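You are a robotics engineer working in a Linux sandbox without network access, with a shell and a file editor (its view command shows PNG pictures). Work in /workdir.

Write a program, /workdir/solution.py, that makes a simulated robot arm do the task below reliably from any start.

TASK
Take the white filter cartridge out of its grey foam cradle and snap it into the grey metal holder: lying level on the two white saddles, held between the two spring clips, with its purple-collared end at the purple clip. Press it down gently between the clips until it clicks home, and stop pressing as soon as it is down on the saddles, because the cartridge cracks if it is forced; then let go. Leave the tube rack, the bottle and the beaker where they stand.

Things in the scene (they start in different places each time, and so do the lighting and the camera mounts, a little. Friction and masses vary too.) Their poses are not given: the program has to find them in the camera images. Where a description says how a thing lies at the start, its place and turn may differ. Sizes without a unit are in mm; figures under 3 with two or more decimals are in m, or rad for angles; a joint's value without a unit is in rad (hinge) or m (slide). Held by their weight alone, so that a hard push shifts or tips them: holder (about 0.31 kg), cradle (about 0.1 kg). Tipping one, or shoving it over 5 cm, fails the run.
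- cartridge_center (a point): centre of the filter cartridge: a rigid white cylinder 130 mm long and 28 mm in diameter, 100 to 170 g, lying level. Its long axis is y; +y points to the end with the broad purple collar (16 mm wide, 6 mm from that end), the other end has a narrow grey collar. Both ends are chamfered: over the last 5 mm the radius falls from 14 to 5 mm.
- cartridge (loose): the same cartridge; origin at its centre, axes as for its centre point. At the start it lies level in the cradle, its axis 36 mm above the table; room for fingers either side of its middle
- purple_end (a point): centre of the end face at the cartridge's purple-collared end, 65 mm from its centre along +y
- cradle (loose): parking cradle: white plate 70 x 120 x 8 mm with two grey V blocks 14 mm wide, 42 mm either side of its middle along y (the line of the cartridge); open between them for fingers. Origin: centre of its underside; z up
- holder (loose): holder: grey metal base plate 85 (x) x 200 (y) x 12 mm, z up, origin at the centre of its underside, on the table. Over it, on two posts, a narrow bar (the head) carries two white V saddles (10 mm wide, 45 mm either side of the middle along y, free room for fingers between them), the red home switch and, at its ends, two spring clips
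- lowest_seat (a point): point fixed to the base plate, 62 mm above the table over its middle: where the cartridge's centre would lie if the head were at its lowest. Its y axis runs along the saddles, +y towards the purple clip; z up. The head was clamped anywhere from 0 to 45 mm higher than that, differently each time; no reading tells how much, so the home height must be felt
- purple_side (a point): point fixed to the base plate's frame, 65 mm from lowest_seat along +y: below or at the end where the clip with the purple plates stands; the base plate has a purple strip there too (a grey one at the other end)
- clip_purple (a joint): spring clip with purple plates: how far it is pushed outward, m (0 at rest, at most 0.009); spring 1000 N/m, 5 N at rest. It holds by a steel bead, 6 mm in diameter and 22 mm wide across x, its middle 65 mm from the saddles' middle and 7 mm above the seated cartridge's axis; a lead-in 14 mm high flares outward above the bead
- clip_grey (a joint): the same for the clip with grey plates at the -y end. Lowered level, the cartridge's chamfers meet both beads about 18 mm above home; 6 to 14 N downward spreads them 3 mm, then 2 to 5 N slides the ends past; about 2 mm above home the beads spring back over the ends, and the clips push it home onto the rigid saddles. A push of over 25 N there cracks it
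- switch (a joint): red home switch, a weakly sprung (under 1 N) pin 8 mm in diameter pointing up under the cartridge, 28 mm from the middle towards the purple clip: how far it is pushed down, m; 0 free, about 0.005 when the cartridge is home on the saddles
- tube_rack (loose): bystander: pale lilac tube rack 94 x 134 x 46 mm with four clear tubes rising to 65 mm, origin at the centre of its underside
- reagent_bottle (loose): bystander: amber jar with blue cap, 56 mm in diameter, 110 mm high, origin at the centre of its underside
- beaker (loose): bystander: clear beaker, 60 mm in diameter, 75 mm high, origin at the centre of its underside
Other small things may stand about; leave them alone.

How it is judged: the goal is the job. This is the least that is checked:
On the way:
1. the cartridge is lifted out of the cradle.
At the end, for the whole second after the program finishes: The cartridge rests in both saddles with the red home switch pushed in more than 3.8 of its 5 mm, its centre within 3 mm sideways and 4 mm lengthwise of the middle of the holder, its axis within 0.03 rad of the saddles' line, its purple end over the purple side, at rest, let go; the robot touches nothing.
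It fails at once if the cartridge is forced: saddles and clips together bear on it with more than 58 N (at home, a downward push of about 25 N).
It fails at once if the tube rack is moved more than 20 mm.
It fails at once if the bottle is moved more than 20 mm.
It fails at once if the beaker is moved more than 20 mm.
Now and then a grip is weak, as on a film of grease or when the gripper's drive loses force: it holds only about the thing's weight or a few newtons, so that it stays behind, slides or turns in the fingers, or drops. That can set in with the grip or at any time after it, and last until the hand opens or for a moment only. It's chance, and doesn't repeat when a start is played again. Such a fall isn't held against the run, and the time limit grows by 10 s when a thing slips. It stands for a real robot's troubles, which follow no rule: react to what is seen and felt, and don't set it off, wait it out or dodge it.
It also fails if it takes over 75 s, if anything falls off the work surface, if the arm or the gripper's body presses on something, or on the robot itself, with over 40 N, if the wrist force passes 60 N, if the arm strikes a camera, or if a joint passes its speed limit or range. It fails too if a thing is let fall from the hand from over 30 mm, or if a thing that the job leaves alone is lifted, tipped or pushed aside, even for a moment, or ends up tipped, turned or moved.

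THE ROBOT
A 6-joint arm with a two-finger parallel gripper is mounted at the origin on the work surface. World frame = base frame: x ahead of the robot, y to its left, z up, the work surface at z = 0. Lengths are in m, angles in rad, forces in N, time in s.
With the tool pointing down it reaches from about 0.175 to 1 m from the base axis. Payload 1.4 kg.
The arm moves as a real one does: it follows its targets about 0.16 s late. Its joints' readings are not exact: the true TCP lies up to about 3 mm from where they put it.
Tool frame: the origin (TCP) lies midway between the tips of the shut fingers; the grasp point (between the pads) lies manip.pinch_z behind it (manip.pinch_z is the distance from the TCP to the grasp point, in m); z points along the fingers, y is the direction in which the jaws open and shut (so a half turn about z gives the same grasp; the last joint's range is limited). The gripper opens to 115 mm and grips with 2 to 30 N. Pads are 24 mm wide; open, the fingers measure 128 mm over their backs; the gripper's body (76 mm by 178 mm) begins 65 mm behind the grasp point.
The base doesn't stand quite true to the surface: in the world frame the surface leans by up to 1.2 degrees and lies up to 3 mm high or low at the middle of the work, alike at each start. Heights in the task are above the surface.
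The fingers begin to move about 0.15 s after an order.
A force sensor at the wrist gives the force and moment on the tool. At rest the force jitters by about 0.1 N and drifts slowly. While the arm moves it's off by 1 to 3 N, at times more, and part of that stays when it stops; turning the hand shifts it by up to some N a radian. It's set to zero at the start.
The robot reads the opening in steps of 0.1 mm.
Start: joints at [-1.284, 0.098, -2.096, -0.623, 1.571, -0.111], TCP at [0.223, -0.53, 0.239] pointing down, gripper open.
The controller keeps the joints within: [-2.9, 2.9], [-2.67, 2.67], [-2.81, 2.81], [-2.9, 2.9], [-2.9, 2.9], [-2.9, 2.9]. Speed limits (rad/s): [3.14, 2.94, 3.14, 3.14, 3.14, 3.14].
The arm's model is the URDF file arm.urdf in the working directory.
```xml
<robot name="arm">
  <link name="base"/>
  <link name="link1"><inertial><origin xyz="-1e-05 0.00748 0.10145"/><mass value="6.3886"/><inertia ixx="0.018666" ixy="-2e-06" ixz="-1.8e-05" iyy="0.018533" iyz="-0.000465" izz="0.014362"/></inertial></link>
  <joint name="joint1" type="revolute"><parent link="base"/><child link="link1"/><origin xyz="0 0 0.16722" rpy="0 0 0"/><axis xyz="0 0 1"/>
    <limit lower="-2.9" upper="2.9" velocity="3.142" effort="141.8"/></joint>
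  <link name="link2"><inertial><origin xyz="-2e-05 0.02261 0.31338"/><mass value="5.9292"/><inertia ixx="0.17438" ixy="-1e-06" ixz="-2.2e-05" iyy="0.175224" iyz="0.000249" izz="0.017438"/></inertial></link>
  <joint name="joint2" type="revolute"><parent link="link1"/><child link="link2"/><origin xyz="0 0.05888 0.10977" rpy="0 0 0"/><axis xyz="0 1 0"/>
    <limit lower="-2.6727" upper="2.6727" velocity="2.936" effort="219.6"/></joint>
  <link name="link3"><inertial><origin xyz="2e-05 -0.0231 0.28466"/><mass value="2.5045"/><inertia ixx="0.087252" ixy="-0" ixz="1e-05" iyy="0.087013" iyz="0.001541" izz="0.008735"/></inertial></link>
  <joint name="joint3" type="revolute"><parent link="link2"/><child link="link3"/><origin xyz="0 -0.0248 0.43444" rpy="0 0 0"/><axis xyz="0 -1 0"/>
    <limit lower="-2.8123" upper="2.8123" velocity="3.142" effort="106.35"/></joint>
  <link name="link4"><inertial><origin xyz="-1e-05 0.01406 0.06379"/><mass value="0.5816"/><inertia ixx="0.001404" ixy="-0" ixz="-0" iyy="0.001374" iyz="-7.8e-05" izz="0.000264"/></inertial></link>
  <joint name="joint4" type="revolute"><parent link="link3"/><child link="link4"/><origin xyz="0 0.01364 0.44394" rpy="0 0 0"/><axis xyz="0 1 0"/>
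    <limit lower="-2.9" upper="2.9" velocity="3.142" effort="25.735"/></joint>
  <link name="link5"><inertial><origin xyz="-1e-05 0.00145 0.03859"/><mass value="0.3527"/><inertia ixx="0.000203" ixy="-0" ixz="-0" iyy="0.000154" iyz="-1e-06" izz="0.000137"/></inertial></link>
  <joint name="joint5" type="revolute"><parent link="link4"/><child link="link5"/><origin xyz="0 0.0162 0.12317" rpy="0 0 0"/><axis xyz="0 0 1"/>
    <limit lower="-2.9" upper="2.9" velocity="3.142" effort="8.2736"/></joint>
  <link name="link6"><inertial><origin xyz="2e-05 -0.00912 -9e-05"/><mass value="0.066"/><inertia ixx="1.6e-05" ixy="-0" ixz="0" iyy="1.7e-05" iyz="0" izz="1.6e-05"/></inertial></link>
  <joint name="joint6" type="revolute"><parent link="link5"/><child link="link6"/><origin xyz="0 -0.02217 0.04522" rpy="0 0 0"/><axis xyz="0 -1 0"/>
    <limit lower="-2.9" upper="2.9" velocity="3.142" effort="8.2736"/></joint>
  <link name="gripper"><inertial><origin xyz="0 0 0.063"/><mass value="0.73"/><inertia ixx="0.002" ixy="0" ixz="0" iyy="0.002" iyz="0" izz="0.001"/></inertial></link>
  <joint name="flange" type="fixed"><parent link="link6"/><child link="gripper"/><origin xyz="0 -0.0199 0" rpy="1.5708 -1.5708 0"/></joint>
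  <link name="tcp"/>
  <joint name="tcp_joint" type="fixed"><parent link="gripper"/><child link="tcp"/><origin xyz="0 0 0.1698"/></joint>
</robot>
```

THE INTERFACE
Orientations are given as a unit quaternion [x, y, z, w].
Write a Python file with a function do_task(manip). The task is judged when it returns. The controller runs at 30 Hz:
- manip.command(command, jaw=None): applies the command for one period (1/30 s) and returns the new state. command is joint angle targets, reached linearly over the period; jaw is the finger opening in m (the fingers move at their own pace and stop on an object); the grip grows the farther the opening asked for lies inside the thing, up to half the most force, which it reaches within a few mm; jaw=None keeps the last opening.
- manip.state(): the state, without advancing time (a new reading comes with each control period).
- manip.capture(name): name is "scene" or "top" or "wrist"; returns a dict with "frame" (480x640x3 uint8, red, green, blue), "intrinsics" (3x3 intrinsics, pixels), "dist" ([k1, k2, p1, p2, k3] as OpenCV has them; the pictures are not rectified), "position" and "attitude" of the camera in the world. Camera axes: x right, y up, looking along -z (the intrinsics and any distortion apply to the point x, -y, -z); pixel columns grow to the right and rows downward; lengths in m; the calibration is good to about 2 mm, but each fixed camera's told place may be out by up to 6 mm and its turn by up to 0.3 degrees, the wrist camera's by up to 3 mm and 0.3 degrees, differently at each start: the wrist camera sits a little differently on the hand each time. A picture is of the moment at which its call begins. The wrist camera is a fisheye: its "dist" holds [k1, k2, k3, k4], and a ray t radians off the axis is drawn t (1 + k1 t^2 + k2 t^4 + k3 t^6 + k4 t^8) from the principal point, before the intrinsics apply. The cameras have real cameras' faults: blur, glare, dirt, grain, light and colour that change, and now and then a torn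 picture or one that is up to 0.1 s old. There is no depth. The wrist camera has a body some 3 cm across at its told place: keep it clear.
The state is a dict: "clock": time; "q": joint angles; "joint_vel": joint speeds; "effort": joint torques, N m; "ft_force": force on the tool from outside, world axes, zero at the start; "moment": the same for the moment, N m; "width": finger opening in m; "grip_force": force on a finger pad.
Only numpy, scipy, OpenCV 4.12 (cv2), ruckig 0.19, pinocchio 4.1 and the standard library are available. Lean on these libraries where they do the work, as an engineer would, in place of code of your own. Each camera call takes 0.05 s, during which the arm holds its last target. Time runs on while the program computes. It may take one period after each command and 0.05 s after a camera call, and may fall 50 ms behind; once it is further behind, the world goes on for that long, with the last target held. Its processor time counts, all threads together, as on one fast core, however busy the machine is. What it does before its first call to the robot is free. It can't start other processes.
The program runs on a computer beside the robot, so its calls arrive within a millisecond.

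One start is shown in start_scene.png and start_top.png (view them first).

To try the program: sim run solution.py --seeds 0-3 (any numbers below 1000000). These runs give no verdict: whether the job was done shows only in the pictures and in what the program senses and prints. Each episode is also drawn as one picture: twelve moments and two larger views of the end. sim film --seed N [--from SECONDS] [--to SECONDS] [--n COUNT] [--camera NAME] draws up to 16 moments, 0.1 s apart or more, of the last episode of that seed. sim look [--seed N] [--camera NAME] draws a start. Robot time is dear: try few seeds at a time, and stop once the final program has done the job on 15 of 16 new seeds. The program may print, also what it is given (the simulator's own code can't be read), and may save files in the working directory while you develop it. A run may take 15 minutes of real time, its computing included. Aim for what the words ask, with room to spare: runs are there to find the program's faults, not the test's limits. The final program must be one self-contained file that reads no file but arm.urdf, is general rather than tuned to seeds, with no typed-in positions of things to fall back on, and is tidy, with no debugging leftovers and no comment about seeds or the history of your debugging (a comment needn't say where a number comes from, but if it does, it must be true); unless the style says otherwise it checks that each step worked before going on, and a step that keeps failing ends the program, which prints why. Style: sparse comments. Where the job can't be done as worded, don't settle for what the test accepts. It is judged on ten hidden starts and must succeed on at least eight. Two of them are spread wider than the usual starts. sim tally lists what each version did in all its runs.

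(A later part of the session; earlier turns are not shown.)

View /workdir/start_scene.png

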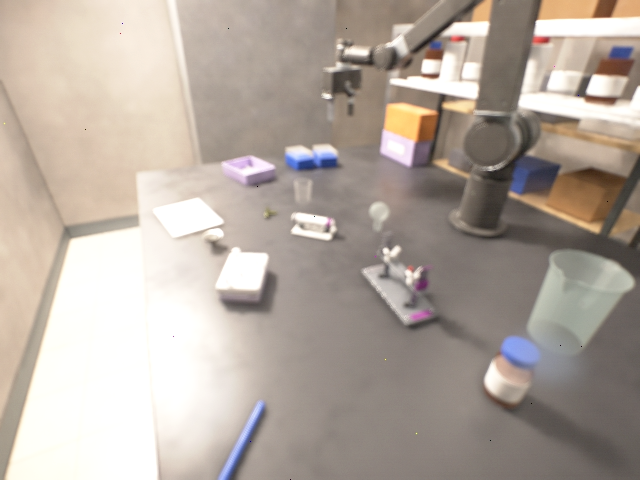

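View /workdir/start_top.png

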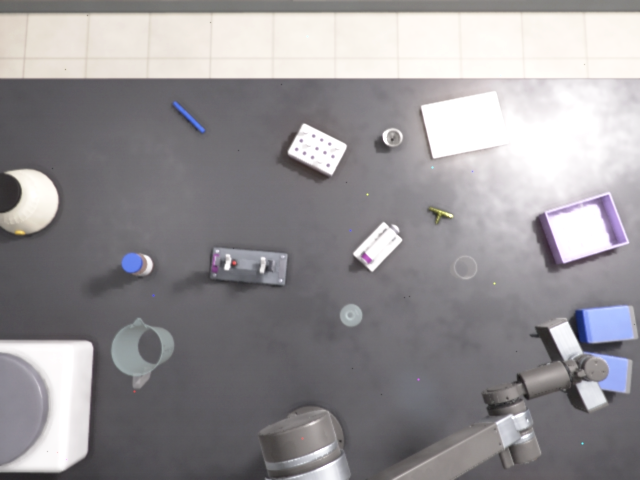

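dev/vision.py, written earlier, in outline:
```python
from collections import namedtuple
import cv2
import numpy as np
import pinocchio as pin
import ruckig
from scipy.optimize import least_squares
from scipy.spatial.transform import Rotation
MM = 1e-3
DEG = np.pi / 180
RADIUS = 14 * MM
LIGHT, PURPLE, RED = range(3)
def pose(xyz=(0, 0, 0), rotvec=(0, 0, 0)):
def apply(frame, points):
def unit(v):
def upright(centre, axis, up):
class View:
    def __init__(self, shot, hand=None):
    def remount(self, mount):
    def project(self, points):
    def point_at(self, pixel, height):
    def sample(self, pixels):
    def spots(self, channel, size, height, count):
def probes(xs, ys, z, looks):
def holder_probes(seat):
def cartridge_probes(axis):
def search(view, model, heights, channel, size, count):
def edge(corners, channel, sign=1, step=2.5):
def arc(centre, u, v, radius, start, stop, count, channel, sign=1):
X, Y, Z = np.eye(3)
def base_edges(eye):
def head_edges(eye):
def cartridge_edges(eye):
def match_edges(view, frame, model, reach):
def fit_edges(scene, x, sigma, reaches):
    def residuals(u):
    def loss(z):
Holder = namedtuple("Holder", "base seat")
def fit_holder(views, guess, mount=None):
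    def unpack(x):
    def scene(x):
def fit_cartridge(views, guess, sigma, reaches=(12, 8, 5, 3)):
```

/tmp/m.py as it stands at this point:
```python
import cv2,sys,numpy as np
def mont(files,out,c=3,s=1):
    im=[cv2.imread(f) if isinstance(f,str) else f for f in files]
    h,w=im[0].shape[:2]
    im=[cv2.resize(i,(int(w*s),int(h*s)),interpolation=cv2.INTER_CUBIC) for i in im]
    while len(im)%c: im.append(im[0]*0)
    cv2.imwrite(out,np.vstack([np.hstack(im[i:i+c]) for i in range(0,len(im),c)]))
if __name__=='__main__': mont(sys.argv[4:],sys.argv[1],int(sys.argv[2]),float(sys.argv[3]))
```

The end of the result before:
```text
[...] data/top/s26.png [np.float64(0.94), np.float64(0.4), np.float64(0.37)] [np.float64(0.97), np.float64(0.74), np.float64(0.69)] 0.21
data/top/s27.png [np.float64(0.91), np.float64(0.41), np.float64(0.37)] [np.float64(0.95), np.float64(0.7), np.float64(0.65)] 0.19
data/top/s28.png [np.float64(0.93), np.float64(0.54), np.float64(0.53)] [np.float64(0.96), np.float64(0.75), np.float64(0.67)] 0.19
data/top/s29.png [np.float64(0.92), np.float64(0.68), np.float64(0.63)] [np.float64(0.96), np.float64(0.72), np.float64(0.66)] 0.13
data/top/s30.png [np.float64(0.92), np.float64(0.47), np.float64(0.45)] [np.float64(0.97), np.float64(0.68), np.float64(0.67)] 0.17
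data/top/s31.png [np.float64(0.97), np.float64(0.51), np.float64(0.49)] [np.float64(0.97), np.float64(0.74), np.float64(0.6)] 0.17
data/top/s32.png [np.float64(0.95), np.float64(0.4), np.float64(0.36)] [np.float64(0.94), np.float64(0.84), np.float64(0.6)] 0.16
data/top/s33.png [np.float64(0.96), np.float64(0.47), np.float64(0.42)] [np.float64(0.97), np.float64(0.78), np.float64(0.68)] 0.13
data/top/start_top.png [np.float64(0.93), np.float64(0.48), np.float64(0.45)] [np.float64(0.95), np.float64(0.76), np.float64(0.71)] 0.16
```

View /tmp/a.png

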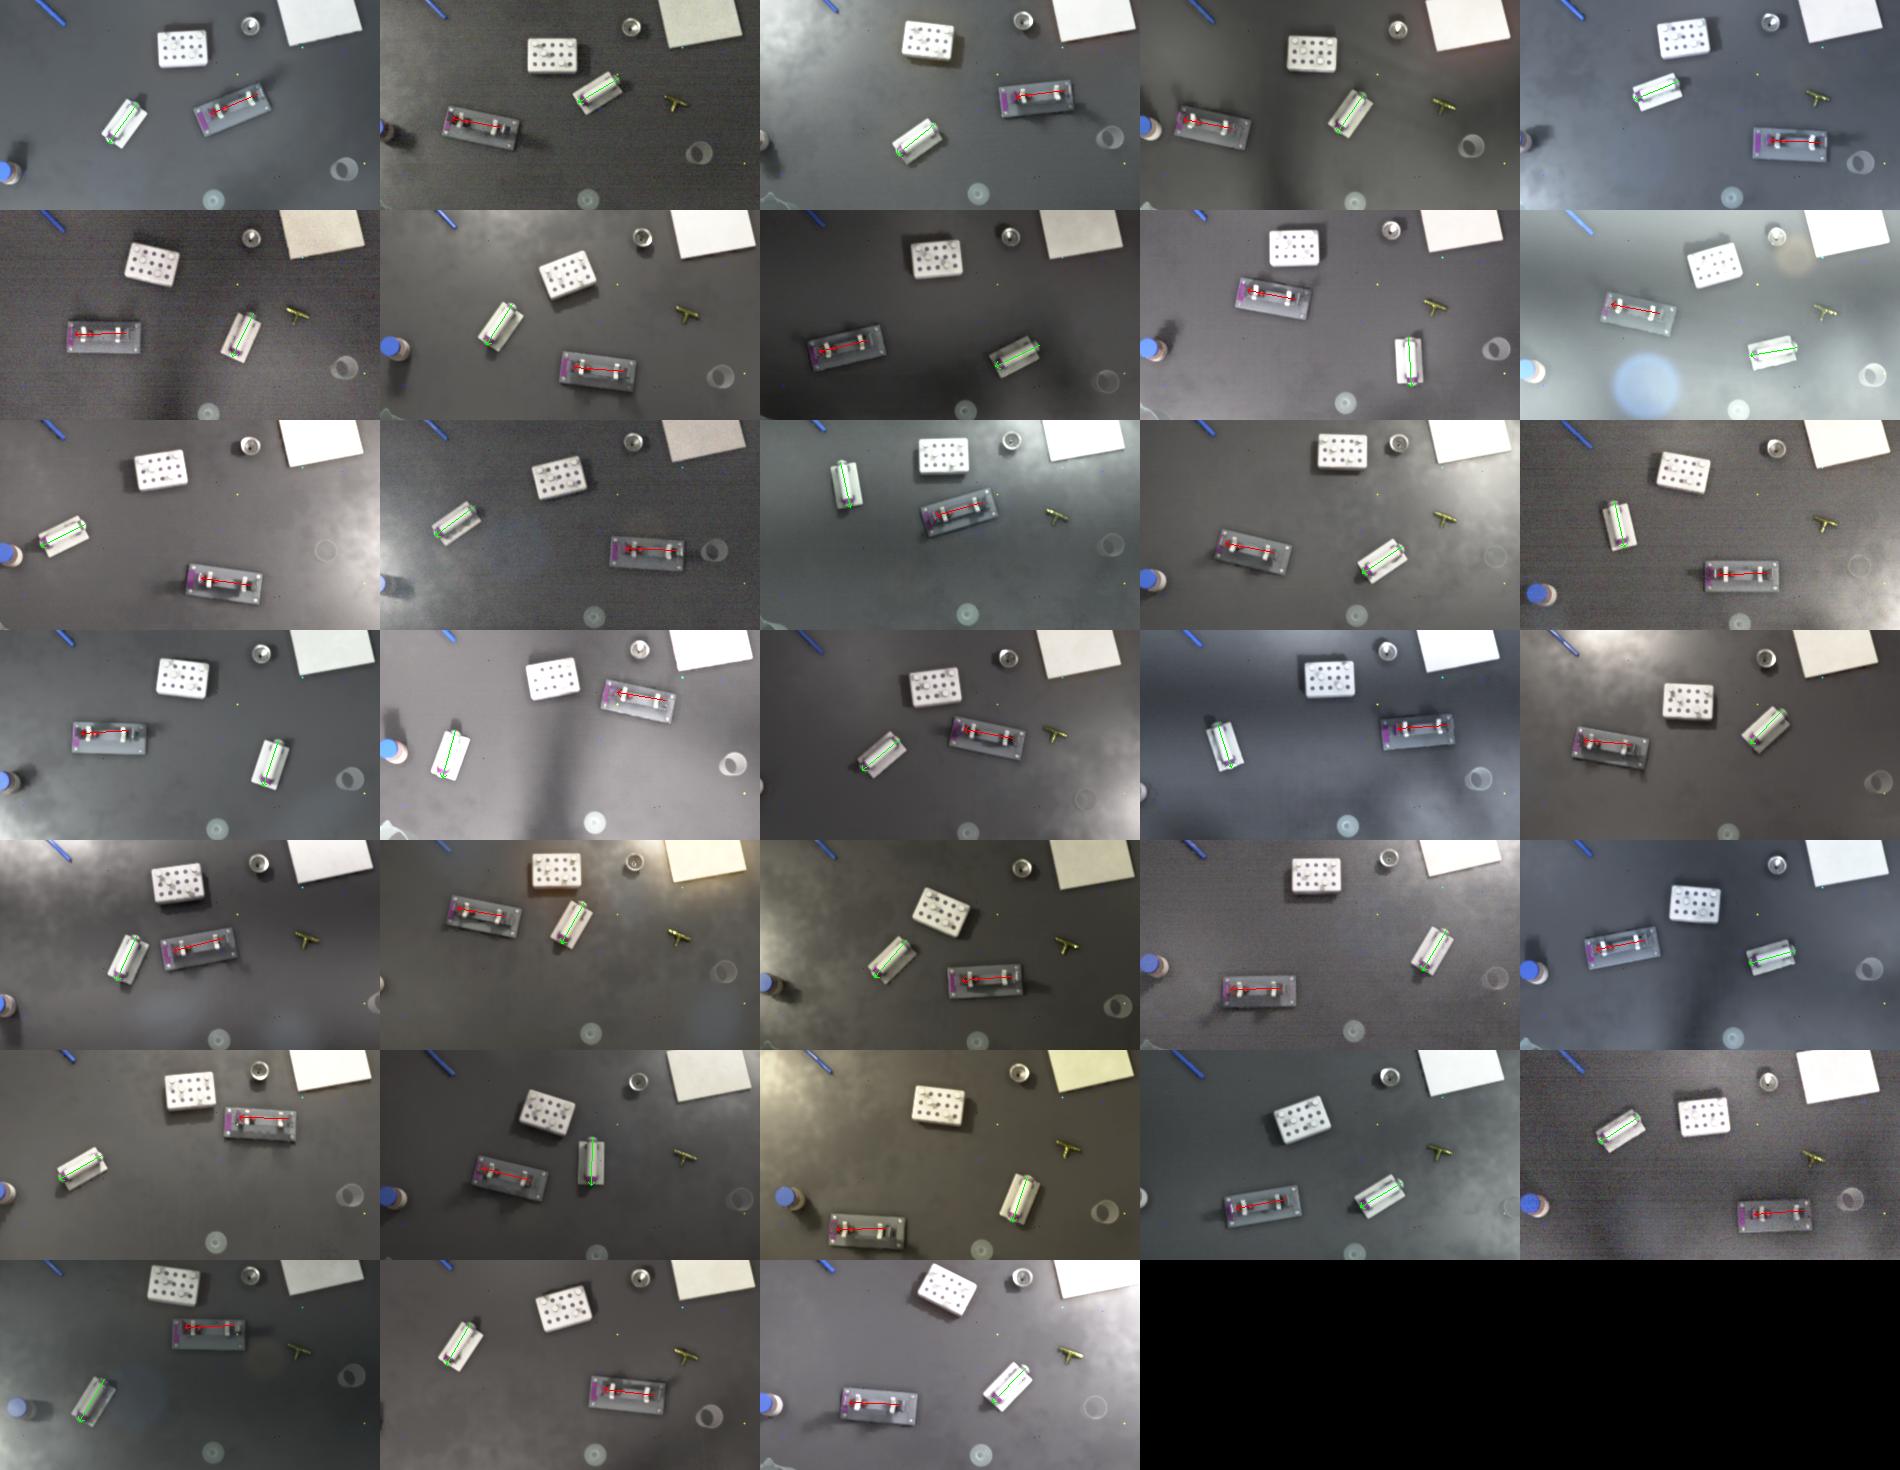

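```bash
cd /workdir; cat > dev/draw.py <<'E'
import cv2,numpy as np
def overlay(S,shot,v,parts,s=4,box=None):
    im=cv2.resize(cv2.convertScaleAbs(shot['frame'][...,::-1].copy(),alpha=1.2),None,fx=s,fy=s,interpolation=cv2.INTER_CUBIC);allp=[]
    for fr,model in parts:
        rows=model(fr.actInv(v.camera.translation)/1e-3);uv=v.project(S.apply(fr,rows[:,:3]));allp.append(uv)
        for p in uv: cv2.circle(im,tuple(((p+.5)*s).astype(int)),2,(0,255,0),-1)
        for p in S.match_edges(v,fr,model,3)[1]: cv2.circle(im,tuple(((p+.5)*s).astype(int)),1,(0,0,255),-1)
    if box: 
        x,y,w,h=box;im=im[y*s:(y+h)*s,x*s:(x+w)*s]
    return im
E
cat > dev/tw.py <<'E'
import sys,glob,pickle,time;sys.path[:0]=['dev','/tmp']
from vision import *;from m import mont;import vision as S;from draw import overlay
np.set_printoptions(precision=2,suppress=True)
o=pickle.load(open('data/p1.pk','rb'));V=[View(c) for c in o]
rpy=lambda T:Rotation.from_matrix(T.rotation).as_euler('ZYX',degrees=True)
for ids in([0,4],[0,2],[1,2],[1,5],[2,1,4],[0,1,2,3,4,5,6]):
    t=time.process_time()
    sc,T,h=search(V[ids[0]].remount(np.zeros(6)),holder_probes,range(62,108,9),RED,8*MM,3)[0]
    H,mt,sup=fit_holder([V[i] for i in ids],Holder(T*pose((0,0,-h)),T))
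    print(ids,round(sc,2),h,H.seat.translation*1e3,H.base.translation[2]*1e3,rpy(H.base),mt[:3]*1e3,mt[3:]/DEG,sup,round(time.process_time()-t,2))
mont([overlay(S,o[i],V[i],[(H.base,base_edges),(H.seat,head_edges)],box=(245,55,170,345)) for i in (1,4,5)],'/tmp/a.png',3)
for ids in([7],[8],[9],[7,8,9]):
    t=time.process_time()
    for v in V:v.remount(mt)
    sc,T,h=search(V[ids[0]],cartridge_probes,(36,),PURPLE,20*MM,3)[0]
    C,sup=fit_cartridge([V[i] for i in ids],T,[.02,.02,.02,.1,.2])
    print(ids,sc,T.translation*1e3,rpy(T),C.translation*1e3,rpy(C),sup,round(time.process_time()-t,2))
mont([overlay(S,o[i],V[i],[(C,cartridge_edges)],box=(245,135,160,295)) for i in (7,8,9)],'/tmp/b.png',3)
E
python3 dev/tw.py
```

View /tmp/a.png

View /tmp/b.png

```text
[0, 4] 0.87 0.08 [ 565.88 -168.05   91.22] -2.1686086150283757 [20.55 -0.79  1.01] [ 3.   -1.24 -0.08] [-0.02  0.05  0.01] [0.86 0.95 0.98 0.96] 0.31
[0, 2] 0.87 0.08 [ 566.05 -167.89   90.93] -2.377580707558894 [20.56 -0.85  0.92] [ 2.81 -1.09 -0.09] [0.01 0.04 0.  ] [0.86 0.95 0.75 1.  ] 0.31
[1, 2] 0.85 0.098 [ 565.9  -168.08   90.86] -2.487981187179235 [20.57 -0.85  0.89] [ 2.95 -0.91 -0.09] [0.   0.04 0.  ] [0.88 0.93 0.75 0.99] 0.29
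[1, 5] 0.85 0.098 [ 565.86 -168.1    90.97] -2.5494492496619077 [20.54 -0.75  0.9 ] [ 2.86 -0.9  -0.09] [0.   0.08 0.01] [0.88 0.93 0.94 0.93] 0.29
[2, 1, 4] 0.79 0.089 [ 565.94 -168.18   91.12] -2.31238013271188 [20.54 -0.79  0.95] [ 2.99 -1.15 -0.08] [-0.05  0.05  0.03] [0.76 1.   0.88 0.93 0.98 0.96] 0.39
[0, 1, 2, 3, 4, 5, 6] 0.87 0.08 [ 565.92 -168.11   91.04] -2.4766941456296747 [20.61 -0.78  0.96] [ 2.82 -0.8  -0.08] [ 0.03  0.09 -0.04] [0.86 0.93 0.88 0.93 0.76 0.99 0.67 0.99 0.98 0.94 0.95 0.94 0.99 0.96] 2.17
[7] 0.9607776880908936 [532.74 130.86  36.  ] [51.  0.  0.] [534.54 130.96  26.03] [52.68  0.07 -4.92] 0.8188405797101449 0.05
[8] 0.9613551075631647 [534.61 132.55  36.  ] [54.  0.  0.] [534.54 131.16  29.42] [52.94 -0.03 -2.9 ] 0.6884057971014492 0.05
[9] 0.9592955134164461 [533.1  132.37  36.  ] [54.  0.  0.] [534.33 131.36  31.71] [52.92 -0.02 -1.64] 0.7028985507246377 0.05
[7, 8, 9] 0.9607776880908936 [532.74 130.86  36.  ] [51.  0.  0.] [533.95 131.55  31.66] [52.89  0.02 -1.23] 0.6304347826086957 0.09
```

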